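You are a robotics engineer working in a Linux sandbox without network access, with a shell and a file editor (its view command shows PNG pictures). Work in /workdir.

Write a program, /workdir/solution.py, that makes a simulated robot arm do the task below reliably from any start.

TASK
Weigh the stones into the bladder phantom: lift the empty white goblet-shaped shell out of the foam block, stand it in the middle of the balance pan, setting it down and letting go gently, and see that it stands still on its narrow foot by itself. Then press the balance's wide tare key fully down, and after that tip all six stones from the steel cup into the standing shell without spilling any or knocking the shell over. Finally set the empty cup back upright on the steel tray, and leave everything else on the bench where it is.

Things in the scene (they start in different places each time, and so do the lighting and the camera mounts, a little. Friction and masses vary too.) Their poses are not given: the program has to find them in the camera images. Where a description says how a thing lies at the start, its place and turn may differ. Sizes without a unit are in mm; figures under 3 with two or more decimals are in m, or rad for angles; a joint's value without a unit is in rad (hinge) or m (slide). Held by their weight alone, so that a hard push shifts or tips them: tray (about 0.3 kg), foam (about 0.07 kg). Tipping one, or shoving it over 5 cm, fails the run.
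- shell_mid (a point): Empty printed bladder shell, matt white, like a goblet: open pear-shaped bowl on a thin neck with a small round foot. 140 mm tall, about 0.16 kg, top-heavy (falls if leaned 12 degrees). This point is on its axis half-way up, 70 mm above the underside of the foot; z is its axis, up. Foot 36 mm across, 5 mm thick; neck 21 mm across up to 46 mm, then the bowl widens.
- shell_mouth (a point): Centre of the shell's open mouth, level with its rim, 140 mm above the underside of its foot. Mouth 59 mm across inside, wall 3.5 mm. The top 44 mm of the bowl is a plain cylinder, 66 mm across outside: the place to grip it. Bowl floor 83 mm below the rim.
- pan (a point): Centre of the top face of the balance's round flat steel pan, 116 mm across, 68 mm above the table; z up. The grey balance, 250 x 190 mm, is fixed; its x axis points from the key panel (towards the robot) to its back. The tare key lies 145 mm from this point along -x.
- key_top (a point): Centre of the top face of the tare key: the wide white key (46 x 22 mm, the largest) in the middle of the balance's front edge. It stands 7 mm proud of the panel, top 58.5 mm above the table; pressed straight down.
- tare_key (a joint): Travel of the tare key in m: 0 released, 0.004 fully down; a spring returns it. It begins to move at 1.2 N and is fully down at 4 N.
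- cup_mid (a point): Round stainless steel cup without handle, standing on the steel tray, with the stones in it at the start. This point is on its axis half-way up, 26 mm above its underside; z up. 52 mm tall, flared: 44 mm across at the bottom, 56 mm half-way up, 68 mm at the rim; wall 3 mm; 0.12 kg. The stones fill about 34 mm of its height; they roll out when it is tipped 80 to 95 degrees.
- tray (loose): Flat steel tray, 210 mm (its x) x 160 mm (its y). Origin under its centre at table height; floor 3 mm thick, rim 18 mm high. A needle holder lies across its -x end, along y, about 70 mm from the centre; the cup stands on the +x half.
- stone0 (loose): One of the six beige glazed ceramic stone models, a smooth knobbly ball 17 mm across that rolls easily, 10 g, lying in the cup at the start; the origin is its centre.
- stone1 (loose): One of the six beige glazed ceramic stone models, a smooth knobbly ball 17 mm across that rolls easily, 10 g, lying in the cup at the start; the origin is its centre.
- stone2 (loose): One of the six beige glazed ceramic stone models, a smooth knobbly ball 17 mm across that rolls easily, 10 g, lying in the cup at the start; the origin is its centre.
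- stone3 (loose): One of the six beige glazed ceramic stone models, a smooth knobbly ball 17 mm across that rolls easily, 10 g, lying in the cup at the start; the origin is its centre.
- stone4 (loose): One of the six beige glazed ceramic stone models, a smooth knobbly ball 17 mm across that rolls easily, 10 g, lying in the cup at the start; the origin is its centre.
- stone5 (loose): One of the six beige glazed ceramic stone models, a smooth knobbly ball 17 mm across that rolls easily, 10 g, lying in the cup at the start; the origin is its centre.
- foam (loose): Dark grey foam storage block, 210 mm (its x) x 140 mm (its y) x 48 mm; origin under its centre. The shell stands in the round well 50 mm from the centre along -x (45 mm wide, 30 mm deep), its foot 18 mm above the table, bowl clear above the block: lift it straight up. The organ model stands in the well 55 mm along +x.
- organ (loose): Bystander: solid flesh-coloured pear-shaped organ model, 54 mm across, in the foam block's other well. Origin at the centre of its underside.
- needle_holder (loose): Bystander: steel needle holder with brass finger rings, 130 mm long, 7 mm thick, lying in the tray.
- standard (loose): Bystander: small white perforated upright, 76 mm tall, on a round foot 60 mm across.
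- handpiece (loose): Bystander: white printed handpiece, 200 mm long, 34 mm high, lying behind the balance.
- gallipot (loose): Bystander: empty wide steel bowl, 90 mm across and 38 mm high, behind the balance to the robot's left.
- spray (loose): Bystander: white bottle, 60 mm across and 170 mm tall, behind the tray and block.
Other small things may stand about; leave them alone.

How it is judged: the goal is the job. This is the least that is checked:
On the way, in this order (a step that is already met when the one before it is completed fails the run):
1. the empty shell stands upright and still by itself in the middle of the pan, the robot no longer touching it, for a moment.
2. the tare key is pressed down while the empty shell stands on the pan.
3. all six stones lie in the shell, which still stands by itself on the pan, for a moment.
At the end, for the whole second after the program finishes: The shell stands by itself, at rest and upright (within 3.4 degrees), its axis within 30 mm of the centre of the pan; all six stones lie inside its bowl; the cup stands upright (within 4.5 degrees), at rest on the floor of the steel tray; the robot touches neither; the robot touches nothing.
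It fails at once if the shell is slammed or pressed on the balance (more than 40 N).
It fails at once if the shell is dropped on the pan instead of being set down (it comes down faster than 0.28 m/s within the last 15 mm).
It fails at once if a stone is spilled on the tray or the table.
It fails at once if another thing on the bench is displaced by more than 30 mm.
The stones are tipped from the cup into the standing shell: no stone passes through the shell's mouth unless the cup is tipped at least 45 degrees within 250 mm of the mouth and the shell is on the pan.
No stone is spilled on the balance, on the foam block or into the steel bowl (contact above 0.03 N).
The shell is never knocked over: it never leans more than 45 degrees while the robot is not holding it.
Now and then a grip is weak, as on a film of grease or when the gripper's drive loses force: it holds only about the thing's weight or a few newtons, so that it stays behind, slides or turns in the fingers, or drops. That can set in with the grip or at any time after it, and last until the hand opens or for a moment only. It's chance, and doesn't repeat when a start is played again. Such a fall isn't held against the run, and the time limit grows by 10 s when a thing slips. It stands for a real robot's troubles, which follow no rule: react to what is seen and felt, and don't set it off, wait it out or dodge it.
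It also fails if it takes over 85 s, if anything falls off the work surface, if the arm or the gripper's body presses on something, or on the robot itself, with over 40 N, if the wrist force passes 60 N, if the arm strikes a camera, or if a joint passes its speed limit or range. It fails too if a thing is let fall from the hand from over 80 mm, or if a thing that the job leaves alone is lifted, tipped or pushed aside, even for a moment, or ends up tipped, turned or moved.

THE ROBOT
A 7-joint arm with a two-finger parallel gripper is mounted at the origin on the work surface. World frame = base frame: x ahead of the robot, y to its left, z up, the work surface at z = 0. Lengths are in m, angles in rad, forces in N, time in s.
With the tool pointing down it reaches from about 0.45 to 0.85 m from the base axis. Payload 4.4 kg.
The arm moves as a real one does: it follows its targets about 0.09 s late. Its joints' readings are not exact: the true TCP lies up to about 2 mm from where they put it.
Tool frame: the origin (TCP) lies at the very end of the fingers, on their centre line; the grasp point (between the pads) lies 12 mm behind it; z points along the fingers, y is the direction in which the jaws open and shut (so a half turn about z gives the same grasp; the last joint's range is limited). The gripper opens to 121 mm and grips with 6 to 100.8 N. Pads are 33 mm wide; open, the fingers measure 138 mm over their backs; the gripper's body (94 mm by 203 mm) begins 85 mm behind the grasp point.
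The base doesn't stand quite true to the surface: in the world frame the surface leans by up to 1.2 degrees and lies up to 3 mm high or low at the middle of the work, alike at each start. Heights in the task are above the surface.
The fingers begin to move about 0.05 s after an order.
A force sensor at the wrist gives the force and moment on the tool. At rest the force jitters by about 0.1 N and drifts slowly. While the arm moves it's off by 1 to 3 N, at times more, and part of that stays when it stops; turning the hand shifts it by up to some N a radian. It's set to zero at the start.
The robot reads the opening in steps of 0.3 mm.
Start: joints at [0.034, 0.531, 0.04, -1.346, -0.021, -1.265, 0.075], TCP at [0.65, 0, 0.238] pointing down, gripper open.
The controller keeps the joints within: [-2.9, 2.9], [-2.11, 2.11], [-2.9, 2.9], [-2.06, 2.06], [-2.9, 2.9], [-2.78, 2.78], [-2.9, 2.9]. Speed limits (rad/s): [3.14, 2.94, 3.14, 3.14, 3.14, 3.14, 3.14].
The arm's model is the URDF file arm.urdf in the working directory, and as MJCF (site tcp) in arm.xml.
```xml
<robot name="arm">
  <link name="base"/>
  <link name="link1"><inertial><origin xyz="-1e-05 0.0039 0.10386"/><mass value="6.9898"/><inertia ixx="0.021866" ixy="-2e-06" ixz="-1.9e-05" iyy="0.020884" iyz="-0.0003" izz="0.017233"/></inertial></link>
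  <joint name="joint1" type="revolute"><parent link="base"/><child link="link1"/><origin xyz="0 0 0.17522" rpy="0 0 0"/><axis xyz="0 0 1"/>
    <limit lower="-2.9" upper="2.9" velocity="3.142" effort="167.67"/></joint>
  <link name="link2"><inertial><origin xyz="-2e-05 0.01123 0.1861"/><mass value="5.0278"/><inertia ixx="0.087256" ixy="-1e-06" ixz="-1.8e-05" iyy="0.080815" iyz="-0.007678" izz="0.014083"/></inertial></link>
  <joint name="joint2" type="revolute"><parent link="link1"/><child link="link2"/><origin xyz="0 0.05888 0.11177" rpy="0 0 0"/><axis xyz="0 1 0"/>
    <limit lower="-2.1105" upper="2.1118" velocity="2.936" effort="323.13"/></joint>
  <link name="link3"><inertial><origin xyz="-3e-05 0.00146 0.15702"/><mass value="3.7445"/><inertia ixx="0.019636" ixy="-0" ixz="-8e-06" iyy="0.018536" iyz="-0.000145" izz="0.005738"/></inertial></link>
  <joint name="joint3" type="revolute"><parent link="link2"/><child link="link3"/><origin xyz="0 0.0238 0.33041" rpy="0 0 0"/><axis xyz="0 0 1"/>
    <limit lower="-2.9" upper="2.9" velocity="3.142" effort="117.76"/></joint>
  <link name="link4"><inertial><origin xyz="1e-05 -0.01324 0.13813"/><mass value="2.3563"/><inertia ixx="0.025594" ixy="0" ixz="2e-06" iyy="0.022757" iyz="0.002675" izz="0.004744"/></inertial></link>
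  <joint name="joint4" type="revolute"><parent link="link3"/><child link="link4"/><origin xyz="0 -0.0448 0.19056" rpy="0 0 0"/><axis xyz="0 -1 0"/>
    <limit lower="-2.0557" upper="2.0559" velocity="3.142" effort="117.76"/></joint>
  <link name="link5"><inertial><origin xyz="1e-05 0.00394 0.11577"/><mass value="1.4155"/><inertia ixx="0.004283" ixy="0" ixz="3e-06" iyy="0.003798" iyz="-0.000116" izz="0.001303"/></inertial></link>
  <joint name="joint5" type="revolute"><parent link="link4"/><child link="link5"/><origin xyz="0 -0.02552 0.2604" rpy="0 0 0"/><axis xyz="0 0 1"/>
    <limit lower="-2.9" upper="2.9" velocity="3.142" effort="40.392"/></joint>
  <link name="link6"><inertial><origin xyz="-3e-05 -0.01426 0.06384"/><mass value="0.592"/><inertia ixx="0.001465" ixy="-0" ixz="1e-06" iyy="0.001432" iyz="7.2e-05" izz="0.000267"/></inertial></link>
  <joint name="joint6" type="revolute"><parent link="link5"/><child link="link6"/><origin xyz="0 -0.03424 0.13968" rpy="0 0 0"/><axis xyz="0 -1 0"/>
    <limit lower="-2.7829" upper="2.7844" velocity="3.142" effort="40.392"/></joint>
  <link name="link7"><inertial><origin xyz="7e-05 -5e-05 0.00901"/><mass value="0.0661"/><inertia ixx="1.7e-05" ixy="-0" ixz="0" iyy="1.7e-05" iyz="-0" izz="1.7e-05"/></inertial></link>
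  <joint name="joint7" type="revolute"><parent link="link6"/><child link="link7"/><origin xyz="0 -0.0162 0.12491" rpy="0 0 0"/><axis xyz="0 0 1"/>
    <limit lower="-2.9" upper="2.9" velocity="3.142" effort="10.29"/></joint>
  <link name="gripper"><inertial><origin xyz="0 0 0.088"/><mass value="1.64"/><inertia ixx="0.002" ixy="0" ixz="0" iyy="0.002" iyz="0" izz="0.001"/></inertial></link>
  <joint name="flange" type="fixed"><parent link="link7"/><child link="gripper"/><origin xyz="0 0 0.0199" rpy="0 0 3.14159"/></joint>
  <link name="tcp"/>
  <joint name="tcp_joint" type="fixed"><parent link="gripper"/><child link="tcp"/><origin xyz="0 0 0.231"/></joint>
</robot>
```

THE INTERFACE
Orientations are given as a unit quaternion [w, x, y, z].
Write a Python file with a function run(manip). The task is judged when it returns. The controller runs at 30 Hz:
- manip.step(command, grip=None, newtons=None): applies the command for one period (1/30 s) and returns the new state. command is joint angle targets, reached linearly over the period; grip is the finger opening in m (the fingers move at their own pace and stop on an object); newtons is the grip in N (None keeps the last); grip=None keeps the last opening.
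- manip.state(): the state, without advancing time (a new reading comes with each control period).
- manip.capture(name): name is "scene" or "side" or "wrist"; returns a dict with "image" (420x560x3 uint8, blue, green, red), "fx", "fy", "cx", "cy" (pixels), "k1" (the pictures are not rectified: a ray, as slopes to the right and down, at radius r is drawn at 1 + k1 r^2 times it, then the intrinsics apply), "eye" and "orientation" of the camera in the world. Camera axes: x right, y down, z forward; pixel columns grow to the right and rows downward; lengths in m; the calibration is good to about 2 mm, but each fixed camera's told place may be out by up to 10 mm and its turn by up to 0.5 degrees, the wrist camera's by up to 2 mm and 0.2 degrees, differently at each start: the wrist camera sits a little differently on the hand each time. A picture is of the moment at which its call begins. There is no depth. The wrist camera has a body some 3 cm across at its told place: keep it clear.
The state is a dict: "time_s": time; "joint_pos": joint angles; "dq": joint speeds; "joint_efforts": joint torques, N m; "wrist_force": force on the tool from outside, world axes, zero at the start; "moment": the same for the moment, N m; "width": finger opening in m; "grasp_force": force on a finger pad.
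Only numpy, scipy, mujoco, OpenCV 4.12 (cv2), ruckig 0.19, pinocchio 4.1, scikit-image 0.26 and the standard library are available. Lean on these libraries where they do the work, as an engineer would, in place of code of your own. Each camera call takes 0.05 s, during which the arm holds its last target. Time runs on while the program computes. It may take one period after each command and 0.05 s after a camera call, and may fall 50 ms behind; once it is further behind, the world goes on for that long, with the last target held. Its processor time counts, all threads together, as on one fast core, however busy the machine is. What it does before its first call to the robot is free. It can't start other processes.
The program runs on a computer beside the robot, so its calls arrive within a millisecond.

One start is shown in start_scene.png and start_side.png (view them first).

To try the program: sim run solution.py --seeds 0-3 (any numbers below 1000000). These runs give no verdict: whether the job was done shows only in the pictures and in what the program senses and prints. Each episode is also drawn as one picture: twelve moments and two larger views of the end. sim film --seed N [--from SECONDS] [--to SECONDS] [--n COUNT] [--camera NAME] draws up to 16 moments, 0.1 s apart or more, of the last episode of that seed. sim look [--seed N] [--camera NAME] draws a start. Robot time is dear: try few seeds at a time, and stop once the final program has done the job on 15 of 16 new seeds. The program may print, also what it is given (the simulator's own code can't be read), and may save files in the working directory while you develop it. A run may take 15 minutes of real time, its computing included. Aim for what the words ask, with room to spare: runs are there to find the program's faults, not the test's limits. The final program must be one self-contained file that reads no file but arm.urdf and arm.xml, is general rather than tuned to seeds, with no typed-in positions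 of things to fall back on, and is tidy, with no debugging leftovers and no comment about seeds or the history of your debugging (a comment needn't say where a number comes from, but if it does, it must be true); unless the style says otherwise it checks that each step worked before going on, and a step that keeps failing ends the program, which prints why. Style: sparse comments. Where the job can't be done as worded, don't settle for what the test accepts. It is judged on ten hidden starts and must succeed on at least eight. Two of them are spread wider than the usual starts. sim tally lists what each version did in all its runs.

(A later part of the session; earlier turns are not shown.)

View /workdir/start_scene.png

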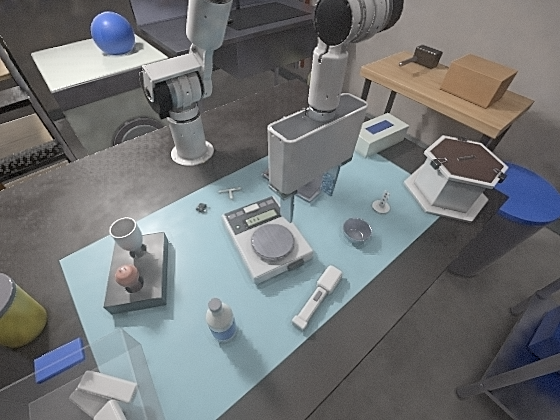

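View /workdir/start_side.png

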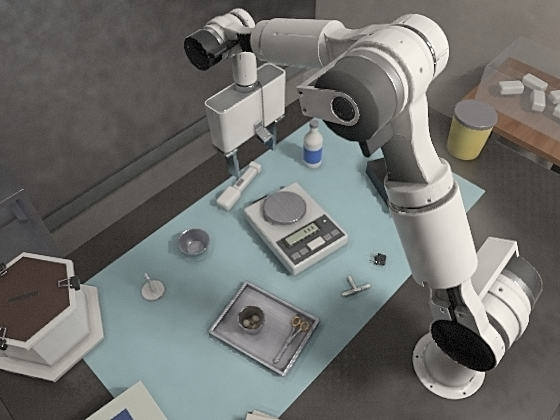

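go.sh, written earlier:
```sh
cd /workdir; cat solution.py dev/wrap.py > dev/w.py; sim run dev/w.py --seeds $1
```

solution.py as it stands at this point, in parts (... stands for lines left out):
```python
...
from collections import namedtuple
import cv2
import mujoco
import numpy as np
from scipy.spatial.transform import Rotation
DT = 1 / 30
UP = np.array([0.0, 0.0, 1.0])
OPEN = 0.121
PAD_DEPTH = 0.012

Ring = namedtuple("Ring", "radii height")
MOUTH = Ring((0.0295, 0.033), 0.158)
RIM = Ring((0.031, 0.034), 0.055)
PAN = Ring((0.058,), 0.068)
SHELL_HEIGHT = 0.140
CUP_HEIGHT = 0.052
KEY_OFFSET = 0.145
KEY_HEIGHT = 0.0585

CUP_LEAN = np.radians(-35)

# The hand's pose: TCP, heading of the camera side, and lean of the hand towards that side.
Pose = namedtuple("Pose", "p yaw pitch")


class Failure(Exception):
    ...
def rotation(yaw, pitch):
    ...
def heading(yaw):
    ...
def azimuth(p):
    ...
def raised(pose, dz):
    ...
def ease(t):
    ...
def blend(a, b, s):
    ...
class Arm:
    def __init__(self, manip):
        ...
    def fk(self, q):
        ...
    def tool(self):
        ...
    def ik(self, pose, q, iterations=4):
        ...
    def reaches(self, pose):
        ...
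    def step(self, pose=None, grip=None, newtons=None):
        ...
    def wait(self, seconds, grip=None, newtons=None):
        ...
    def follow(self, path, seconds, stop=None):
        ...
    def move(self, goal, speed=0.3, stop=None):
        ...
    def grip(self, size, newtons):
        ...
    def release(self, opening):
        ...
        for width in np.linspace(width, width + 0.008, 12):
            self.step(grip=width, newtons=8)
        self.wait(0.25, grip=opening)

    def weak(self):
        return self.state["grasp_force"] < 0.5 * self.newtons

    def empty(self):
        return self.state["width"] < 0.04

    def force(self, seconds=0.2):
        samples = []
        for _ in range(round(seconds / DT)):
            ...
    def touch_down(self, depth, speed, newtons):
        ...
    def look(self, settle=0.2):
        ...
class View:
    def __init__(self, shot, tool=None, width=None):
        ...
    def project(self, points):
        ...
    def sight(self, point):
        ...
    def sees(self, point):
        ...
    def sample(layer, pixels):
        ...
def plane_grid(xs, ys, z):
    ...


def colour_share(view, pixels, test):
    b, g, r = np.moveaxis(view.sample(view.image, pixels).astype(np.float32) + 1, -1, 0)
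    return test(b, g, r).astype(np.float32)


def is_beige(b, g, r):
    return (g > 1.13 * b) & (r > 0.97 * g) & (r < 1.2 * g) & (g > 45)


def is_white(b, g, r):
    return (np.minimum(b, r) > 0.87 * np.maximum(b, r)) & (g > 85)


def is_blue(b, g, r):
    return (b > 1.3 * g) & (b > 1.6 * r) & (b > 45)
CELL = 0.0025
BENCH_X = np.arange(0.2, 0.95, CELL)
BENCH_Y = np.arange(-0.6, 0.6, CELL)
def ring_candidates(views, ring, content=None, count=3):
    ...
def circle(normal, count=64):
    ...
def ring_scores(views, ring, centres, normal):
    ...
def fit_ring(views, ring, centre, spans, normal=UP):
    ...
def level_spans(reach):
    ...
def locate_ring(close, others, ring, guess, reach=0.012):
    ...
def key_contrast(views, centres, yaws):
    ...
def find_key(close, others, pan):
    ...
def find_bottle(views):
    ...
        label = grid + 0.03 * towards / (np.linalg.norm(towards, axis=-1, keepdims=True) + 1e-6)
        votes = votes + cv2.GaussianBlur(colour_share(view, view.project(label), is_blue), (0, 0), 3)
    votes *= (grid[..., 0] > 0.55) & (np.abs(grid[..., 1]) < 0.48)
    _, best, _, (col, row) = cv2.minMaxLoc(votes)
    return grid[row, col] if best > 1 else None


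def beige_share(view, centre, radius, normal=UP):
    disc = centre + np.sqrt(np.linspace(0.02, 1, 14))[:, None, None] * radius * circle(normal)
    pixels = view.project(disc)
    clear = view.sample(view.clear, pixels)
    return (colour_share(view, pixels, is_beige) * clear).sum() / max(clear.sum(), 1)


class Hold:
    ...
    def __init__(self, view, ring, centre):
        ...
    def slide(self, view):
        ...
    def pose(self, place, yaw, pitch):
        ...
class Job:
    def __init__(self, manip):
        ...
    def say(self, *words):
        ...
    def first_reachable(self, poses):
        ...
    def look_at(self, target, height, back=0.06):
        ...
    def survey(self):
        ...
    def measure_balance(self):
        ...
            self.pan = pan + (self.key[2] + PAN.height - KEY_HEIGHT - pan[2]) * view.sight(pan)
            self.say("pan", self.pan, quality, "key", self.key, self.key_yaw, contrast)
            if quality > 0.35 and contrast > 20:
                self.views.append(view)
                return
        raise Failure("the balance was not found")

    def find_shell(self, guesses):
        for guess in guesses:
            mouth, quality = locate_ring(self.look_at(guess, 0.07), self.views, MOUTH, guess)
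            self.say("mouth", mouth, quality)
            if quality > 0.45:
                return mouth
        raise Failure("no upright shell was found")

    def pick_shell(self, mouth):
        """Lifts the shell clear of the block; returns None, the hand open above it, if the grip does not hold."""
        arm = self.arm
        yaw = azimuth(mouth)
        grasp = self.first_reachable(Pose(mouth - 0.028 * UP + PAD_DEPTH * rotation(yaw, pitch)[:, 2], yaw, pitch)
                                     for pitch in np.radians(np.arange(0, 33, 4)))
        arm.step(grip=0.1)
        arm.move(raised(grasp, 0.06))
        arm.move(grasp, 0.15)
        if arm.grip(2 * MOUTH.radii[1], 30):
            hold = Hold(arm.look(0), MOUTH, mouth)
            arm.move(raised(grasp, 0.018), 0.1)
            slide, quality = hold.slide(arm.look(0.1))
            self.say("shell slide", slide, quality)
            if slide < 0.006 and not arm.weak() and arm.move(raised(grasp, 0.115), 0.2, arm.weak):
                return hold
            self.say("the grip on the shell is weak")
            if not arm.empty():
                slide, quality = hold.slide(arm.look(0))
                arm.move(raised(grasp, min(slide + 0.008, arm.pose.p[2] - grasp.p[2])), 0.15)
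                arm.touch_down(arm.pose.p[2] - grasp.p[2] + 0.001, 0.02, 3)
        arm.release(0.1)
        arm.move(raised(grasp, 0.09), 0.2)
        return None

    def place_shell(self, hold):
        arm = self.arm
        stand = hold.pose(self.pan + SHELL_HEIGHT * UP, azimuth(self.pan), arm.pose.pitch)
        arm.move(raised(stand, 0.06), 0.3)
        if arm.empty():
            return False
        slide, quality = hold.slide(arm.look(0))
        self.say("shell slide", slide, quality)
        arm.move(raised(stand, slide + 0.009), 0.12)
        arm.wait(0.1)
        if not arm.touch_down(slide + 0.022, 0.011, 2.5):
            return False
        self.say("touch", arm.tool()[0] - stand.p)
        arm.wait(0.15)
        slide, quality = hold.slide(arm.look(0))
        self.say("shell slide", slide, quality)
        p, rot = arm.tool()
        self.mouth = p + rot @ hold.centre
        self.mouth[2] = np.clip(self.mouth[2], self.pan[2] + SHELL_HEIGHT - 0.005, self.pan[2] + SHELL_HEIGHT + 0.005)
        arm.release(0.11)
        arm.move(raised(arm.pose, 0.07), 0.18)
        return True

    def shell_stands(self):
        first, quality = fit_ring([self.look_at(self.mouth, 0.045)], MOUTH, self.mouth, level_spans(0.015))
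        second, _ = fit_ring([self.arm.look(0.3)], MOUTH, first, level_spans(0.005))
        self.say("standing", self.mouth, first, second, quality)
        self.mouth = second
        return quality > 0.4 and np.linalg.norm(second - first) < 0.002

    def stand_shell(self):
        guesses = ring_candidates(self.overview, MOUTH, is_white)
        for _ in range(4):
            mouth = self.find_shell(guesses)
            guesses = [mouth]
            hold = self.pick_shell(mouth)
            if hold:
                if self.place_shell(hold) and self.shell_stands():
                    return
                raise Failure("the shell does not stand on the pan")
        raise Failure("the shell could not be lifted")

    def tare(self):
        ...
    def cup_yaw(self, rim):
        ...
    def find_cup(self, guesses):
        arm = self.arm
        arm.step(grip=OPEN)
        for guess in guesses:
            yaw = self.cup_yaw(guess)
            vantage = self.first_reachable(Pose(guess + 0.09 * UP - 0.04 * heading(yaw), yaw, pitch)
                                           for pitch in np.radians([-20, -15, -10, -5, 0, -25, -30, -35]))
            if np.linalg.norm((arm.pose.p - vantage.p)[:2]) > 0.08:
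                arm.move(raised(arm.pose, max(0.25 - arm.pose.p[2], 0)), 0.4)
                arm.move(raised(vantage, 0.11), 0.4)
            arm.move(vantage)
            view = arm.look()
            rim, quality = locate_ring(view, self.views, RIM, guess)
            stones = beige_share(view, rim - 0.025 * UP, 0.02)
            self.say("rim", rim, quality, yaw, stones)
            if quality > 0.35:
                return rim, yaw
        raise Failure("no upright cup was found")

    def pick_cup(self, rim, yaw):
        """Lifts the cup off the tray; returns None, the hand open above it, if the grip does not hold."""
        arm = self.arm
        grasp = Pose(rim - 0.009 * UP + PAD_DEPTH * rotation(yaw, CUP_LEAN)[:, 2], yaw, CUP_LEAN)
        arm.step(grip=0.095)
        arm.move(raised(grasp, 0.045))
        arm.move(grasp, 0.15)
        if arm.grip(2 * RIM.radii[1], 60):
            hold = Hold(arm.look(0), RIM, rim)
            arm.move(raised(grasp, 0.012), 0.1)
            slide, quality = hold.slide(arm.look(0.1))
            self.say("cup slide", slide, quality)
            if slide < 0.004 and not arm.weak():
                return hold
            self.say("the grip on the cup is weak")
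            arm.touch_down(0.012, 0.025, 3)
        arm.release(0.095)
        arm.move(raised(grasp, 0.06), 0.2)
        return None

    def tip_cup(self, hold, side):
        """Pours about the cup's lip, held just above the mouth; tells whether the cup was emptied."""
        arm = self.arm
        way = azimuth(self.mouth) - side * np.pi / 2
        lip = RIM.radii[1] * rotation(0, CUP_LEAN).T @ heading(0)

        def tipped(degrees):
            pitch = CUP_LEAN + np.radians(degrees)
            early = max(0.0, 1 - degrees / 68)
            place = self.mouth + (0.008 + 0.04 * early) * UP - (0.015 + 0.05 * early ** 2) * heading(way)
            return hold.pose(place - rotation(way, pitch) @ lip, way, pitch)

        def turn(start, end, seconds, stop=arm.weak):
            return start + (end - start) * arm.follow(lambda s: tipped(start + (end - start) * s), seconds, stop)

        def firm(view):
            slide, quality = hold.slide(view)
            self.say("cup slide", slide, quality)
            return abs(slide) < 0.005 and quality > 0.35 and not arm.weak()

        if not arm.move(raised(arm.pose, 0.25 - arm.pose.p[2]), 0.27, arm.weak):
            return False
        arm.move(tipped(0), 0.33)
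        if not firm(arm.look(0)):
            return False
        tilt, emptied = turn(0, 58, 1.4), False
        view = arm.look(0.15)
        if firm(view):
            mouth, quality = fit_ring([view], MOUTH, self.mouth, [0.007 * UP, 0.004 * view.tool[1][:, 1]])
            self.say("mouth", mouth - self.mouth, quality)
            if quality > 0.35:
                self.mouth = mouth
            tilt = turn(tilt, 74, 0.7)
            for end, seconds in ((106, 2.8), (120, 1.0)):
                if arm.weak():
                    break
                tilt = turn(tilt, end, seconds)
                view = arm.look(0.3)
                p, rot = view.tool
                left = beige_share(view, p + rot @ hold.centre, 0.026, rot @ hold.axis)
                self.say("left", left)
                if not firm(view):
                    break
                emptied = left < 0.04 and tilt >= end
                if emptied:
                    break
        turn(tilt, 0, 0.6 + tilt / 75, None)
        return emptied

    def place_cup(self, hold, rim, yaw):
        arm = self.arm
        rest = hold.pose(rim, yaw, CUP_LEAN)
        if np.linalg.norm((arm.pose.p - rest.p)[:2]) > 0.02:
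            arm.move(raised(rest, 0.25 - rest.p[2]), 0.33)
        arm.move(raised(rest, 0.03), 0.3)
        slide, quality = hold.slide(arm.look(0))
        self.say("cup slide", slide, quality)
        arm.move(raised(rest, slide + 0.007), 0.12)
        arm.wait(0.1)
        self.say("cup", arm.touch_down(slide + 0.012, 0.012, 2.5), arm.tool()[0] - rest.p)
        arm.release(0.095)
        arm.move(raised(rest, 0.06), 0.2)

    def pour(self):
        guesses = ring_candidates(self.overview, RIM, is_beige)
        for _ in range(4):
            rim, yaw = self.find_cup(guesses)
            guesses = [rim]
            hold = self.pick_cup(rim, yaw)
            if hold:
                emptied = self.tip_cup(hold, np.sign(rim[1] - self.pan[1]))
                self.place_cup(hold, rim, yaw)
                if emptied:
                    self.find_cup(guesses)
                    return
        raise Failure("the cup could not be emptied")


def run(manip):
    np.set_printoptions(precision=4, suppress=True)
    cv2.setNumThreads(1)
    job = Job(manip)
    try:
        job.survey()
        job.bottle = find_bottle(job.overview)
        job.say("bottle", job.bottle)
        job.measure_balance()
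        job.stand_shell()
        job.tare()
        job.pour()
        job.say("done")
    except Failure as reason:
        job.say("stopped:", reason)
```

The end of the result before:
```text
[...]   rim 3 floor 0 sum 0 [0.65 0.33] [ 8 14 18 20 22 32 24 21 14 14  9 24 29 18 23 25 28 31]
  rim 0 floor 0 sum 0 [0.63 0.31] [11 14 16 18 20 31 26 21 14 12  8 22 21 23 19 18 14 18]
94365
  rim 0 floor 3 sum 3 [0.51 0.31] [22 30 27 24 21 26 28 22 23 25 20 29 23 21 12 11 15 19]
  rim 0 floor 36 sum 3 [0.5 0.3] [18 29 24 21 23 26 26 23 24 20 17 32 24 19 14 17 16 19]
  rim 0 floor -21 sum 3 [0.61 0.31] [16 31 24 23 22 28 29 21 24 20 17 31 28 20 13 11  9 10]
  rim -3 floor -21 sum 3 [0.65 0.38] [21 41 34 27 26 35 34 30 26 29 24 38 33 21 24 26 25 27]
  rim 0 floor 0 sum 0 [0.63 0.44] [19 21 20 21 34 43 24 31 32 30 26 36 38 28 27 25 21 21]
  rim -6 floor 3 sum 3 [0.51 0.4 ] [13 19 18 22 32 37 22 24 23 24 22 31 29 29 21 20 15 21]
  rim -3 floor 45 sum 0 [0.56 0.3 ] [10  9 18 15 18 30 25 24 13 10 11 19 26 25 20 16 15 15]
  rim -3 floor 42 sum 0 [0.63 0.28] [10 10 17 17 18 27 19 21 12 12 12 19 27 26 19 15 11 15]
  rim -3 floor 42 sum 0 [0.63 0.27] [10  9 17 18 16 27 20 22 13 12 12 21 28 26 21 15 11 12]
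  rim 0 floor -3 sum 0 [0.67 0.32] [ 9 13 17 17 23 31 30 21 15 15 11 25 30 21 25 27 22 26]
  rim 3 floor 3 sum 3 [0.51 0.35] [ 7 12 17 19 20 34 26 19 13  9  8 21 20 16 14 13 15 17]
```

```bash
cd /workdir; cat > dev/poursim.py <<'E'
import mujoco,numpy as np,sys
from scipy.spatial.transform import Rotation as Ro
from multiprocessing import Pool
def ease(t): return t**3*(10-15*t+6*t*t)
def trial(a):
    seed,T=a
    rng=np.random.default_rng(seed);mu=rng.uniform(.25,.7);ph=rng.uniform(0,1)
    g=''
    for i in range(16):
        an=(i+ph)*np.pi/8;q=(Ro.from_euler('z',an)*Ro.from_euler('y',np.radians(13))).as_quat(scalar_first=True)
        g+=f'<geom type="box" size=".0015 .0068 .0267" pos="{.0262*np.cos(an)} {.0262*np.sin(an)} -.026" quat="{" ".join(map(str,q))}"/>'
    g+='<geom type="cylinder" size=".022 .0015" pos="0 0 -.0505"/>'
    st=''
    for i in range(6):
        an=i*2.094+(i//3)*1.05
        k=''.join(f'<geom type="sphere" size=".0045" pos="{" ".join(map(str,.0045*v/np.linalg.norm(v)))}" mass="0"/>' for v in rng.normal(size=(seed%3*3,3)))
        st+=f'<body pos="{.0105*np.cos(an)} {.0105*np.sin(an)} {-.039+.018*(i//3)}"><freejoint/><geom type="sphere" size=".0082" mass=".01"/>{k}</body>'
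    m=mujoco.MjModel.from_xml_string(f'<mujoco><option timestep=".001" cone="elliptic"/><default><geom friction="{mu} .002 .0001" condim="6" solref=".005 1"/></default><worldbody><body>{g}</body>{st}</worldbody></mujoco>')
    d=mujoco.MjData(m);out={}
    for n in range(int((3+T+.6)*1000)):
        t=n/1000
        a=np.radians(0 if t<.5 else 64*ease((t-.5)/1.5) if t<2 else 64+10*ease(min((t-2.2)/.8,1)) if 2.2<t<3 else 64 if t<3 else 74+32*ease(min((t-3)/T,1)))
        R=Ro.from_euler('y',a).as_matrix() if n%5==0 else R
        m.opt.gravity[:]=R.T@[0,0,-9.81];mujoco.mj_step(m,d)
        if t>1 and n%2==0:
            P=(d.xpos[2:]-[.034,0,0])@R.T
            for gap in (8,14,20):
                for i in np.where((P[:,2]<-gap/1e3+.004)&(P[:,0]>-.012))[0]: out.setdefault((gap,i),(gap,P[i,0]*1e3,P[i,1]*1e3,np.degrees(a)))
    return list(out.values())
if __name__=='__main__':
  np.set_printoptions(precision=1,suppress=True)
  for T in (2.8,1.8):
    with Pool(4) as p: r=np.array(sum(p.map(trial,[(s,T) for s in range(60)]),[]))
    for gap in (8,14,20):
        x=r[r[:,0]==gap];print(T,gap,len(x),'x',np.percentile(x[:,1],[0,5,50,95,100]),'y',np.percentile(abs(x[:,2]),[50,95,100]),'tilt',np.percentile(x[:,3],[0,50,100]),'rmax',[round(np.hypot(x[:,1]-b,x[:,2]).max(),1) for b in (12,15,18,21)])
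E
time python dev/poursim.py
```

```text
2.8 8 360 x [10.9 11.7 15.  22.3 29. ] y [ 6.8 17.  20.8] tilt [73.8 89.8 99.9] rmax [np.float64(23.2), np.float64(22.0), np.float64(21.2), np.float64(20.8)]
2.8 14 360 x [12.5 13.3 17.3 25.3 32. ] y [ 6.8 16.9 21.3] tilt [ 73.9  90.  100.1] rmax [np.float64(24.9), np.float64(23.5), np.float64(22.4), np.float64(21.6)]
2.8 20 360 x [13.6 14.6 19.1 27.9 34.1] y [ 6.9 17.2 21.8] tilt [ 73.9  90.2 100.2] rmax [np.float64(26.7), np.float64(25.1), np.float64(23.7), np.float64(22.7)]
1.8 8 360 x [10.9 12.1 16.8 23.7 31.1] y [ 7.  17.4 20.7] tilt [ 73.8  93.7 102. ] rmax [np.float64(23.8), np.float64(22.5), np.float64(21.5), np.float64(20.9)]
1.8 14 360 x [12.5 13.7 19.3 26.7 34.1] y [ 7.3 17.5 21.3] tilt [ 73.9  94.  102.2] rmax [np.float64(25.7), np.float64(24.2), np.float64(22.9), np.float64(22.0)]
1.8 20 360 x [13.6 15.1 21.4 29.2 36.4] y [ 7.1 17.7 21.8] tilt [ 73.9  94.3 102.3] rmax [np.float64(27.7), np.float64(26.0), np.float64(24.5), np.float64(23.3)]

real	0m12.381s
user	0m45.116s
sys	0m0.134s
```

```bash
cd /workdir; cat > dev/t4.py <<'E'
import sys,glob,pickle,time; sys.path.insert(0,'.')
from solution import *
np.set_printoptions(precision=3,suppress=True,linewidth=200)
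class M:
    def state(s): return {'joint_pos':np.zeros(7)}
arm=Arm(M())
def load(tag):
    steps,S=pickle.load(open(f'data/r_{tag}.pkl','rb'))
    return [View(c,arm.fk(c['state']['joint_pos']),c['state']['width']) if c['name']=='wrist' else View(c) for c in S]
if __name__=='__main__':
  V=load('63929')
  def ray(v,u,w):
    s=v.shot;d=v.rot@[(u-s['cx'])/s['fx'],(w-s['cy'])/s['fy'],1];return v.eye,d/np.linalg.norm(d)
  A=0;b=0
  for k,u,w in((6,80+248,20+59),(7,80+272,20+119),(9,80+247,20+118)):
    e,d=ray(V[k],u,w);P=np.eye(3)-np.outer(d,d);A=A+P;b=b+P@e
  print('organ top',np.linalg.solve(A,b))
  for tag in '33001 31968 28682 70332'.split():
    V=load(tag);print(tag)
    for v in V[12:]:
        p,R=v.tool
        if v.shot['state']['width']>.1:
            c,q=fit_ring([v],RIM,p-.09*UP+.04*heading(np.arctan2(R[1,0],R[0,0])),level_spans(.012));n=UP
        else: n=R@rotation(0,CUP_LEAN).T@UP;c=p-R[:,2]*.012+n*.009
        im=cv2.GaussianBlur(v.image.astype(np.float32),(0,0),3)
        px=v.project(c+np.sqrt(np.linspace(0.02,1,14))[:,None,None]*.024*circle(n));b,g,r=np.moveaxis(v.sample(im,px),-1,0)
        w=(np.minimum(g,r)-b)/(g+15)
        print('  ',round(v.shot['state']['time_s'],1),np.percentile(w,[5,50,90,97]))
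E
python dev/t4.py
```

```text
organ top [0.63  0.306 0.12 ]
33001
   21.8 [0.041 0.094 0.128 0.135]
   23.8 [0.033 0.102 0.123 0.127]
   24.4 [0.034 0.102 0.12  0.125]
   27.2 [0.038 0.103 0.126 0.138]
   28.8 [0.001 0.099 0.122 0.126]
   32.7 [-0.119 -0.025 -0.009 -0.005]
   37.3 [-0.022 -0.016 -0.007 -0.006]
   40.7 [-0.017 -0.01  -0.007 -0.006]
31968
   22.4 [0.041 0.088 0.128 0.138]
   24.3 [0.037 0.082 0.127 0.137]
   25.0 [0.039 0.081 0.128 0.135]
   27.6 [0.019 0.087 0.127 0.14 ]
   29.2 [0.003 0.086 0.133 0.143]
   33.0 [-0.049 -0.028 -0.004 -0.001]
   37.6 [-0.052 -0.039 -0.025 -0.024]
   40.7 [-0.047 -0.035 -0.025 -0.024]
28682
   22.1 [-0.008  0.05   0.097  0.102]
   24.0 [-0.007  0.055  0.111  0.116]
   24.6 [-0.008  0.054  0.111  0.116]
   27.3 [-0.01   0.055  0.098  0.106]
   28.9 [-0.025  0.046  0.082  0.088]
   32.7 [-0.121 -0.08  -0.064 -0.059]
   37.2 [-0.103 -0.08  -0.052 -0.049]
   40.7 [-0.088 -0.069 -0.057 -0.056]
70332
   22.1 [0.028 0.097 0.131 0.139]
   24.0 [0.005 0.079 0.131 0.138]
   24.7 [0.007 0.08  0.132 0.139]
   27.0 [0.008 0.084 0.133 0.138]
   28.6 [0.011 0.095 0.131 0.138]
   32.4 [-0.112 -0.081 -0.056 -0.039]
   36.6 [-0.093 -0.074 -0.039 -0.022]
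   40.2 [-0.082 -0.057 -0.036 -0.035]
```

```bash
cd /workdir; python - <<'E'
s=open('solution.py').read()
def rep(a,b):
    global s
    assert s.count(a)==1,(a,s.count(a)); s=s.replace(a,b)
def between(a,b,new):
    global s
    i=s.index(a);j=s.index(b,i);s=s[:i]+new+s[j:]
rep("PAN = Ring(","FLOOR = Ring((0.0195,), 0.006)\nPAN = Ring(")
rep("CUP_HEIGHT = 0.052\n","")
between("def is_beige","def is_white",'''def warmth(b, g, r):
    return (np.minimum(g, r) - b) / (g + 15)


def is_beige(b, g, r):
    return (warmth(b, g, r) > 0.07) & (r < 1.2 * g)


''')
between("def beige_share","class Job",'''def stone_colour(view, centre, radius, normal=UP):
    """Warmth of the warmest stone-sized patch in a disc: beige stones score well above steel or white."""
    pixels = view.project(centre + np.sqrt(np.linspace(0.02, 1, 14))[:, None, None] * radius * circle(normal))
    colours = view.sample(cv2.GaussianBlur(view.image.astype(np.float32), (0, 0), 3), pixels)
    return np.percentile(warmth(*np.moveaxis(colours, -1, 0)), 97)


class Hold:
    """A gripped vessel: the centre and axis of its opening, in the tool frame."""

    def __init__(self, view, ring, centre):
        p, rot = view.tool
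        self.axis = rot.T @ UP
        expected = rot.T @ (centre - p) * [1, 0, 1]
        seen, _ = fit_ring([view], ring, p + rot @ expected, 0.004 * rot.T[:2])
        self.centre = rot.T @ (seen - p)

    def shell_slide(self, view):
        """How far the shell has slid down since it was gripped."""
        p, rot = view.tool
        slides = np.arange(-0.002, 0.04, 0.0005)
        scores = ring_scores([view], MOUTH, p + (self.centre - slides[:, None] * self.axis) @ rot.T, rot @ self.axis)
        return max(slides[(scores - 1.5 * np.abs(slides)).argmax()], 0.0)

    def cup_shift(self, view):
        """How far the cup has slid down and swung back about the pads, and how well its rim is seen."""
        p, rot = view.tool
        slides = np.arange(-0.002, 0.0121, 0.001)
        fits = []
        for swing in np.radians(np.arange(-24, 76, 3)):
            axis = Rotation.from_rotvec([0, swing, 0]).apply(self.axis)
            rims = p + (self.centre + 0.004 * (axis - self.axis) - slides[:, None] * self.axis) @ rot.T
            rim = ring_scores([view], RIM, rims, rot @ axis)
            floor = ring_scores([view], FLOOR, rims - (RIM.height - FLOOR.height) * rot @ axis, rot @ axis)
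            scores = rim + floor - 8 * np.abs(slides) - 0.08 * abs(swing)
            best = scores.argmax()
            fits.append((scores[best], max(slides[best], 0.0), swing, rim[best]))
        return max(fits)[1:]

    def pose(self, place, yaw, pitch):
        """The hand's pose that brings the centre of the opening to a place."""
        return Pose(place - rotation(yaw, pitch) @ self.centre, yaw, pitch)


''')
rep('''        for guess in guesses:
            mouth, quality''','''        for guess in guesses:
            mouth, quality''')
between("    def pick_shell","    def shell_stands",'''    def pick_shell(self, mouth):
        """Lifts the shell clear of the block; returns None, the hand open above it, if the grip does not hold."""
        arm = self.arm
        yaw = azimuth(mouth)
        grasp = self.first_reachable(Pose(mouth - 0.028 * UP + PAD_DEPTH * rotation(yaw, pitch)[:, 2], yaw, pitch)
                                     for pitch in np.radians(np.arange(0, 33, 4)))
        arm.step(grip=0.1)
        arm.move(raised(grasp, 0.06))
        arm.move(grasp, 0.15)
        if arm.grip(2 * MOUTH.radii[1], 35):
            hold = Hold(arm.look(0), MOUTH, mouth)
            for height, speed in ((0.018, 0.1), (0.13, 0.2)):
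                while True:
                    arrived = arm.move(raised(grasp, height), speed, arm.weak)
                    slide = hold.shell_slide(arm.look(0.05))
                    self.say("shell slide", slide)
                    firm = slide < 0.008 and not arm.weak()
                    if arrived or not firm:
                        break
                if not firm:
                    break
            else:
                return hold
            self.say("the grip on the shell is weak")
            if not arm.empty():
                arm.move(raised(grasp, min(slide + 0.008, arm.pose.p[2] - grasp.p[2])), 0.15, arm.loaded)
                arm.touch_down(arm.pose.p[2] - grasp.p[2] + 0.001, 0.02, 3)
        arm.release(0.1)
        arm.move(raised(arm.pose, max(grasp.p[2] + 0.09 - arm.pose.p[2], 0.05)), 0.2)
        return None

    def place_shell(self, hold):
        arm = self.arm
        stand = hold.pose(self.pan + SHELL_HEIGHT * UP, azimuth(self.pan), arm.pose.pitch)
        arm.move(raised(stand, 0.075), 0.3)
        if arm.empty():
            return False
        slide = hold.shell_slide(arm.look(0))
        self.say("shell slide", slide)
        arm.move(raised(stand, slide + 0.012), 0.12, arm.loaded)
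        arm.wait(0.1)
        if not arm.loaded() and not arm.touch_down(slide + 0.024, 0.012, 2.5):
            return False
        self.say("touch", arm.tool()[0] - stand.p)
        arm.wait(0.15)
        arm.release(0.11)
        arm.move(raised(arm.pose, 0.07), 0.18)
        self.mouth = self.pan + SHELL_HEIGHT * UP
        return True

''')
rep('''    def empty(self):''','''    def loaded(self):
        return self.state["wrist_force"][2] > 4

    def empty(self):''')
rep("guesses = ring_candidates(self.overview, MOUTH, is_white)","guesses = self.candidates(MOUTH, is_white)")
rep("guesses = ring_candidates(self.overview, RIM, is_beige)","guesses = self.candidates(RIM, is_beige)")
rep('''    def find_shell(''','''    def candidates(self, ring, content):
        """Coarse places, with the bench's height as measured at the balance."""
        return ring_candidates(self.overview, ring._replace(height=ring.height + self.pan[2] - PAN.height), content)

    def find_shell(''')
rep('''            stones = beige_share(view, rim - 0.025 * UP, 0.02)
            self.say("rim", rim, quality, yaw, stones)
            if quality > 0.35:
                return rim, yaw
''','''            colour = stone_colour(view, rim, 0.025)
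            self.say("rim", rim, quality, yaw, colour)
            if quality > 0.35:
                return rim, yaw, colour
''')
between("            arm.move(raised(grasp, 0.012), 0.1)\n            slide, quality = hold.slide(arm.look(0.1))\n            self.say(\"cup","def run(",'''            arm.move(raised(grasp, 0.012), 0.1)
            if self.cup_firm(hold, arm.look(0.1)):
                return hold
            arm.touch_down(0.012, 0.025, 3)
        arm.release(0.095)
        arm.move(raised(grasp, 0.06), 0.2)
        return None

    def cup_firm(self, hold, view):
        slide, swing, quality = hold.cup_shift(view)
        self.say("cup", slide, round(np.degrees(swing)), quality)
        firm = slide < 0.005 and abs(swing) < np.radians(20) and quality > 0.3 and not self.arm.weak()
        if not firm:
            self.say("the grip on the cup is weak")
        return firm

    def tip_cup(self, hold, side):
        """Pours about the cup's lip, held over the near side of the mouth; stops if the grip weakens."""
        arm = self.arm
        way = azimuth(self.mouth) - side * np.pi / 2
        lip = RIM.radii[1] * rotation(0, CUP_LEAN).T @ heading(0)

        def tipped(degrees):
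            pitch = CUP_LEAN + np.radians(degrees)
            rise = np.interp(degrees, [0, 62, 76], [0.065, 0.030, 0.018])
            back = 0.0195 + 0.04 * max(0.0, 1 - degrees / 62) ** 2
            return hold.pose(self.mouth + rise * UP - back * heading(way) - rotation(way, pitch) @ lip, way, pitch)

        def turn(start, end, seconds, stop=arm.weak):
            drift = arm.pose.p - tipped(start).p

            def path(s):
                pose = tipped(start + (end - start) * s)
                return pose._replace(p=pose.p + (1 - s) * drift)

            return start + (end - start) * arm.follow(path, seconds, stop)

        if not (arm.move(raised(arm.pose, CARRY_HEIGHT - arm.pose.p[2]), 0.27, arm.weak)
                and arm.move(tipped(0), 0.33, arm.weak) and self.cup_firm(hold, arm.look(0))):
            return
        tilt = turn(0, 62, 1.4)
        view = arm.look(0.15)
        if tilt == 62 and self.cup_firm(hold, view):
            mouth, quality = fit_ring([view], MOUTH, self.mouth, [0.007 * UP, 0.004 * view.tool[1][:, 1]])
            self.say("mouth", mouth - self.mouth, quality)
            if quality > 0.35:
                self.mouth = mouth
            for end, seconds in ((76, 0.8), (107, 2.6), (122, 1.0)):
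                tilt = turn(tilt, end, seconds)
                view = arm.look(0.3 if end > 90 and tilt == end else 0)
                if tilt < end or not self.cup_firm(hold, view):
                    break
                p, rot = view.tool
                colour = stone_colour(view, p + rot @ hold.centre, 0.025, rot @ hold.axis)
                self.say("left", colour)
                if end > 90 and colour < self.no_stones:
                    break
        turn(tilt, 0, 0.6 + tilt / 75, None)

    def place_cup(self, hold, rim, yaw):
        arm = self.arm
        rest = hold.pose(rim, yaw, CUP_LEAN)
        if np.linalg.norm((arm.pose.p - rest.p)[:2]) > 0.02:
            arm.move(raised(rest, CARRY_HEIGHT - rest.p[2]), 0.33)
        arm.move(raised(rest, 0.03), 0.3)
        slide, swing, quality = hold.cup_shift(arm.look(0))
        self.say("cup", slide, round(np.degrees(swing)), quality)
        if swing > np.radians(10):
            righted = hold.pose(rim, yaw, min(CUP_LEAN + swing, 0))
            rest = righted if arm.reaches(righted) else rest
        arm.move(raised(rest, slide + 0.01), 0.12, arm.loaded)
        arm.wait(0.1)
        if not arm.loaded():
            self.say("cup down", arm.touch_down(slide + 0.015, 0.014, 2.5), arm.tool()[0] - rest.p)
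        arm.release(0.095)
        arm.move(raised(rest, 0.06), 0.2)

    def pour(self):
        rim, yaw, colour = self.find_cup(self.candidates(RIM, is_beige))
        self.no_stones = colour - 0.06
        for _ in range(4):
            hold = self.pick_cup(rim, yaw)
            if hold:
                self.tip_cup(hold, np.sign(rim[1] - self.pan[1]))
                self.place_cup(hold, rim, yaw)
            rim, yaw, colour = self.find_cup([rim])
            if colour < self.no_stones:
                return
        raise Failure("the cup could not be emptied")

    def check_result(self):
        self.arm.move(raised(self.arm.pose, CARRY_HEIGHT - self.arm.pose.p[2]))
        if not self.shell_stands():
            raise Failure("the shell no longer stands on the pan")
        self.say(stone_colour(self.arm.look(0), self.mouth, 0.025))


''')
rep("hold = Hold(arm.look(0), RIM, rim)","hold = Hold(arm.look(0), RIM, rim)")
rep("arm.grip(2 * RIM.radii[1], 60)","arm.grip(2 * RIM.radii[1], 95)")
rep("CUP_LEAN = np","CARRY_HEIGHT = 0.26\nCUP_LEAN = np")
rep('''        job.pour()
''','''        job.pour()
        job.check_result()
''')
open('solution.py','w').write(s)
E
sh dev/go.sh 6-13 > dev/o.txt; grep -v drawn dev/o.txt | cut -c1-130
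```

```text
seed 6: ran (56.3 s, 0.2 s of it while the program computed)
  peaks (): {'wrist_N': 14.38, 'joint_speed': 0.76}
  printed:
      2.6 s: bottle [ 0.745 -0.29   0.055]
      3.9 s: pan [ 0.6137 -0.021   0.0645] 0.7199 key [ 0.4688 -0.0098  0.055 ] -0.0698 112.4054
      5.5 s: mouth [ 0.3399 -0.3045  0.1523] 0.8107
      7.8 s: shell slide 0.0
      7.8 s: the grip on the shell is weak
     10.6 s: mouth [ 0.3396 -0.3044  0.1522] 0.8081
     12.8 s: shell slide 0.0
     12.8 s: the grip on the shell is weak
     15.6 s: mouth [ 0.3396 -0.3044  0.1522] 0.8071
     18.2 s: shell slide 0.0
     19.2 s: shell slide 0.0
     21.0 s: shell slide 0.0
     23.3 s: touch [ 0.0001 -0.0001 -0.0015]
     25.9 s: standing [ 0.6137 -0.021   0.2045] [ 0.6137 -0.0213  0.2045] [ 0.6137 -0.0214  0.2045] 0.6945
     29.7 s: key 0.0004 14.2314 0.0037
     33.3 s: rim [0.6217 0.3032 0.0558] 0.5556 -0.2806 0.1322
     35.9 s: cup 0.0 3 0.4535
     38.5 s: cup 0.0 3 0.6414
     40.1 s: cup 0.0 0 0.6011
     40.1 s: mouth [-0.0016  0.0001 -0.0003] 0.5904
     41.0 s: cup 0.0 0 0.5805
     41.0 s: left 0.1387
     43.9 s: cup 0.0 3 0.5122
     43.9 s: left -0.0442
     48.5 s: cup 0.0 0 0.4593
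     50.1 s: cup down True [0.0002 0.     0.0001]
     52.2 s: rim [0.6238 0.3038 0.0535] 0.5782 -0.3839 -0.0345
     54.9 s: standing [ 0.6122 -0.0213  0.2042] [ 0.6138 -0.0213  0.2042] [ 0.6137 -0.0212  0.2042] 0.6901
     54.9 s: 0.1357
     54.9 s: done
    log 77851
    WEAK 44 [(7.55, 19.6, 62.8), (7.63, 3.7, 63.4), (7.67, 3.5, 63.4)] (13.37, 11.4, 63.1)
seed 7: ran (46.76 s, 0.19 s of it while the program computed)
  peaks (): {'wrist_N': 14.17, 'joint_speed': 0.72}
  printed:
      2.6 s: bottle [ 0.7   -0.28   0.055]
      4.0 s: pan [0.618  0.0317 0.0625] 0.6742 key [0.4748 0.0526 0.053 ] -0.1570 97.4467
      5.5 s: mouth [0.4272 0.3187 0.1582] 0.7763
      8.2 s: shell slide 0.0
      9.2 s: shell slide 0.0005
     10.7 s: shell slide 0.0
     12.7 s: touch [ 0.0003 -0.      0.0028]
     15.3 s: standing [0.618  0.0317 0.2025] [0.6188 0.0314 0.2025] [0.6188 0.0314 0.2025] 0.6649
     18.9 s: key 0.0028 13.8460 0.0037
     22.8 s: rim [ 0.4546 -0.4205  0.0496] 0.5906 -0.0123 0.1383
     25.4 s: cup 0.0 0 0.6046
     28.3 s: cup 0.002 3 0.5485
     29.9 s: cup 0.001 3 0.6253
     29.9 s: mouth [-0.0008 -0.      0.0012] 0.5529
     30.8 s: cup 0.001 0 0.4911
     30.8 s: left 0.1416
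     33.7 s: cup 0.0 0 0.5726
     33.7 s: left -0.0048
     38.6 s: cup 0.0 0 0.5891
     40.1 s: cup down True [ 0.0001 -0.     -0.    ]
     42.3 s: rim [ 0.4554 -0.4211  0.0498] 0.5992 -0.0134 4.7271e-05
     45.4 s: standing [0.618  0.0314 0.2037] [0.6189 0.0311 0.2037] [0.6189 0.0312 0.2037] 0.6612
     45.4 s: 0.1476
     45.4 s: done
    log 09602
seed 8: ran (76.73 s, 0.27 s of it while the program computed)
  peaks (): {'wrist_N': 13.81, 'joint_speed': 0.76}
  printed:
      2.6 s: bottle [ 0.71  -0.22   0.055]
      4.0 s: pan [0.6019 0.054  0.062 ] 0.6873 key [0.4572 0.0345 0.0525] 0.1396 108.0179
      5.6 s: mouth [ 0.5046 -0.2819  0.1537] 0.7444
      8.3 s: shell slide 0.0
      9.3 s: shell slide 0.001
     10.8 s: shell slide 0.0
     12.7 s: touch [ 0.0001 -0.0001  0.0036]
     15.4 s: standing [0.6019 0.054  0.202 ] [0.601  0.0536 0.202 ] [0.6009 0.0534 0.202 ] 0.6547
     18.8 s: key 0.0032 13.7797 0.0032
     22.5 s: rim [0.5567 0.4085 0.0527] 0.5889 -0.2086 0.1330
     25.1 s: cup 0.001 -6 0.5229
     27.7 s: cup 0.0 36 0.6193
     27.7 s: the grip on the cup is weak
     30.2 s: cup 0.0 -9 0.5273
     31.6 s: cup down True [0.0003 0.     0.0025]
     33.8 s: rim [0.5571 0.4102 0.0491] 0.5668 -0.2047 0.1309
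     36.3 s: cup 0.0 3 0.5566
     39.0 s: cup 0.0 -6 0.5621
     40.6 s: cup 0.001 3 0.6203
     40.6 s: mouth [-0.0002 -0.      0.0008] 0.5959
     41.4 s: cup 0.0 27 0.5819
     41.4 s: the grip on the cup is weak
     45.5 s: cup 0.0 0 0.5486
     47.1 s: cup down True [0.0003 0.0001 0.0002]
     49.3 s: rim [0.5574 0.4124 0.0465] 0.5743 -0.2030 0.1407
     51.8 s: cup 0.002 9 0.5308
     54.5 s: cup 0.0 36 0.5763
     54.5 s: the grip on the cup is weak
     57.1 s: cup 0.0 -3 0.5404
     58.5 s: cup down True [0.0002 0.0001 0.0011]
     60.7 s: rim [0.5567 0.4151 0.0418] 0.5790 -0.0960 0.1357
     63.3 s: cup 0.0 3 0.5410
     66.1 s: cup 0.0 3 0.5271
     67.7 s: cup 0.002 27 0.6494
     67.7 s: the grip on the cup is weak
     71.8 s: cup 0.0 3 0.5197
     73.2 s: cup down True [0.0001 0.0001 0.0018]
     75.3 s: rim [0.5551 0.4178 0.0384] 0.5610 -0.0923 0.1182
     75.3 s: stopped: the cup could not be emptied
    log 44076
    WEAK 10 [(24.42, 71.2, 64.0), (24.45, 24.8, 64.6), (24.53, 16.0, 64.9)] (24.77, 15.8, 64.9)
seed 9: ran (44.73 s, 0.19 s of it while the program computed)
  peaks (): {'wrist_N': 15.22, 'joint_speed': 0.76}
  printed:
      2.6 s: bottle [ 0.66  -0.28   0.055]
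      3.9 s: pan [ 0.6327 -0.0177  0.061 ] 0.6221 key [ 0.4873 -0.0356  0.0515] 0.1221 92.2800
      5.5 s: mouth [ 0.421  -0.3296  0.1534] 0.7938
      8.2 s: shell slide 0.0
      9.2 s: shell slide 0.0
     10.8 s: shell slide 0.0
     12.7 s: touch [ 0.0001 -0.0001  0.0036]
     15.4 s: standing [ 0.6327 -0.0177  0.201 ] [ 0.6323 -0.0179  0.201 ] [ 0.6323 -0.0179  0.201 ] 0.5761
     18.9 s: key 0.0032 15.0085 0.0037
     22.4 s: rim [0.5773 0.2606 0.0493] 0.5237 -0.6221 0.1128
     25.0 s: cup 0.0 0 0.5925
     27.4 s: cup 0.0 3 0.5650
     29.0 s: cup 0.0 0 0.5755
     29.0 s: mouth [-0.0021  0.0001  0.0026] 0.6294
     29.8 s: cup 0.0 0 0.5299
     29.8 s: left 0.0771
     32.8 s: cup 0.0 9 0.5458
     32.8 s: left 0.0092
     37.0 s: cup 0.0 -3 0.5718
     38.6 s: cup down True [ 0.0001 -0.      0.0004]
     40.8 s: rim [0.5777 0.2611 0.0475] 0.5030 -0.6232 -0.0211
     43.3 s: standing [ 0.6303 -0.0178  0.2036] [ 0.6325 -0.0181  0.2036] [ 0.6323 -0.0181  0.2036] 0.5713
     43.3 s: 0.0835
     43.3 s: done
    log 92274
seed 10: ran (44.73 s, 0.2 s of it while the program computed)
  peaks (): {'wrist_N': 15.39, 'joint_speed': 0.76}
  printed:
      2.6 s: bottle [ 0.7   -0.22   0.055]
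      3.9 s: pan [ 0.6363 -0.0354  0.0605] 0.6655 key [ 0.4919 -0.0108  0.051 ] -0.1745 121.9209
      5.6 s: mouth [0.3521 0.2968 0.1554] 0.7462
      8.3 s: shell slide 0.0
      9.3 s: shell slide 0.0005
     11.1 s: shell slide 0.0
     13.2 s: touch [0.     0.     0.0013]
     15.8 s: standing [ 0.6363 -0.0354  0.2005] [ 0.6372 -0.0362  0.2005] [ 0.637  -0.0361  0.2005] 0.6641
     19.3 s: key 0.0036 15.2622 0.0035
     22.7 s: rim [ 0.4149 -0.2391  0.0454] 0.6051 0.8461 0.1543
     25.2 s: cup 0.0 0 0.5846
     27.5 s: cup 0.0 3 0.6426
     29.1 s: cup 0.0 0 0.6877
     29.1 s: mouth [ 0.001  -0.0001  0.0065] 0.5237
     29.9 s: cup 0.0 0 0.6419
     29.9 s: left 0.1666
     32.9 s: cup 0.0 0 0.6287
     32.9 s: left -0.0685
     37.1 s: cup 0.0 3 0.6212
     38.6 s: cup down True [0.0001 0.0001 0.0009]
     40.8 s: rim [ 0.4146 -0.2393  0.045 ] 0.5846 0.8385 -0.0222
     43.3 s: standing [ 0.638  -0.0361  0.207 ] [ 0.6374 -0.0368  0.207 ] [ 0.6374 -0.0367  0.207 ] 0.5945
     43.3 s: 0.1590
     43.3 s: done
    log 69403
seed 11: ran (43.38 s, 0.18 s of it while the program computed)
  peaks (): {'wrist_N': 14.96, 'joint_speed': 0.76}
  printed:
      2.6 s: bottle [ 0.72  -0.315  0.055]
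      3.9 s: pan [ 0.5889 -0.0146  0.0605] 0.7088 key [0.4466 0.0211 0.051 ] -0.2443 117.9123
      5.4 s: mouth [ 0.4265 -0.3164  0.1522] 0.7797
      8.0 s: shell slide 0.0
      9.1 s: shell slide 0.0005
     10.6 s: shell slide 0.0
     12.6 s: touch [ 0.0001 -0.      0.0031]
     15.2 s: standing [ 0.5889 -0.0146  0.2005] [ 0.5877 -0.0149  0.2005] [ 0.5877 -0.0148  0.2005] 0.6272
     18.6 s: key 0.0052 14.7537 0.0035
     21.9 s: rim [0.5207 0.2285 0.0468] 0.5962 -0.9507 0.1293
     24.4 s: cup 0.0 3 0.5288
     26.5 s: cup 0.0 3 0.6460
     28.1 s: cup 0.0 0 0.6638
     28.1 s: mouth [ 0.0002 -0.      0.0071] 0.5103
     28.9 s: cup 0.0 0 0.5832
     28.9 s: left 0.1398
     31.9 s: cup 0.0 0 0.5832
     31.9 s: left -0.0183
     35.9 s: cup 0.0 9 0.5488
     37.4 s: cup down True [ 0.0001 -0.0001  0.0014]
     39.5 s: rim [0.5203 0.2297 0.0455] 0.5956 -0.9478 -0.0141
     42.0 s: standing [ 0.5879 -0.0148  0.2076] [ 0.5882 -0.0157  0.2076] [ 0.5881 -0.0157  0.2076] 0.5522
     42.0 s: 0.1397
     42.0 s: done
    log 36766
seed 12: ran (44.29 s, 0.19 s of it while the program computed)
  peaks (): {'wrist_N': 14.37, 'joint_speed': 0.76}
  printed:
      2.6 s: bottle [ 0.735 -0.31   0.055]
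      4.0 s: pan [0.5985 0.036  0.0635] 0.7669 key [0.4551 0.0604 0.054 ] -0.1745 119.7302
      5.5 s: mouth [0.4816 0.3251 0.1585] 0.7670
      8.1 s: shell slide 0.0
      9.1 s: shell slide 0.0
     10.6 s: shell slide 0.0
     12.6 s: touch [ 0.0003 -0.      0.0024]
     15.2 s: standing [0.5985 0.036  0.2035] [0.5989 0.0356 0.2035] [0.5989 0.0356 0.2035] 0.7085
     18.9 s: key 0.0024 14.4967 0.0039
     22.4 s: rim [ 0.4884 -0.1762  0.0471] 0.5761 0.8088 0.1342
     24.9 s: cup 0.0 0 0.6119
     27.2 s: cup 0.0 0 0.5644
     28.8 s: cup 0.0 -3 0.5739
     28.8 s: mouth [-0.0012 -0.0001 -0.002 ] 0.6318
     29.6 s: cup 0.0 0 0.6250
     29.6 s: left 0.1502
     32.6 s: cup 0.0 0 0.5536
     32.6 s: left -0.0024
     36.8 s: cup 0.0 0 0.6275
     38.3 s: cup down True [0.0001 0.     0.0008]
     40.5 s: rim [ 0.4889 -0.177   0.0458] 0.5511 0.8056 -0.0115
     42.9 s: standing [0.5978 0.0355 0.2015] [0.5989 0.0358 0.2015] [0.5989 0.0358 0.2015] 0.7088
     42.9 s: 0.1269
     42.9 s: done
    log 95396
seed 13: ran (44.64 s, 0.17 s of it while the program computed)
  peaks (): {'wrist_N': 15.42, 'joint_speed': 0.76}
  printed:
      2.6 s: bottle [ 0.73  -0.27   0.055]
      4.0 s: pan [0.6328 0.0267 0.0615] 0.7505 key [0.4879 0.0461 0.052 ] -0.1396 113.3058
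      5.5 s: mouth [0.3976 0.3188 0.1581] 0.8025
      8.2 s: shell slide 0.0
      9.2 s: shell slide 0.0
     10.9 s: shell slide 0.0
     12.8 s: touch [ 0.0001 -0.      0.0035]
     15.4 s: standing [0.6328 0.0267 0.2015] [0.6334 0.0278 0.2015] [0.6333 0.0278 0.2015] 0.6240
     18.9 s: key 0.0032 15.0838 0.0037
     22.3 s: rim [ 0.5286 -0.2072  0.051 ] 0.6427 0.5636 0.1146
     24.9 s: cup 0.0 0 0.7056
     27.3 s: cup 0.0 3 0.7201
     28.9 s: cup 0.0 -3 0.6752
     28.9 s: mouth [ 0.0007  0.     -0.0013] 0.5779
     29.8 s: cup 0.0 6 0.5965
     29.8 s: left 0.1143
     32.7 s: cup 0.0 0 0.4897
     32.7 s: left 0.0006
     37.1 s: cup 0.0 0 0.6346
     38.6 s: cup down True [ 0.0001  0.0001 -0.0001]
     40.8 s: rim [ 0.5302 -0.2075  0.0536] 0.6297 0.5689 -0.0015
     43.2 s: standing [0.634  0.0278 0.2002] [0.6331 0.0281 0.2002] [0.6332 0.0279 0.2002] 0.6203
     43.2 s: 0.0975
     43.2 s: done
    log 13602
8 run
```

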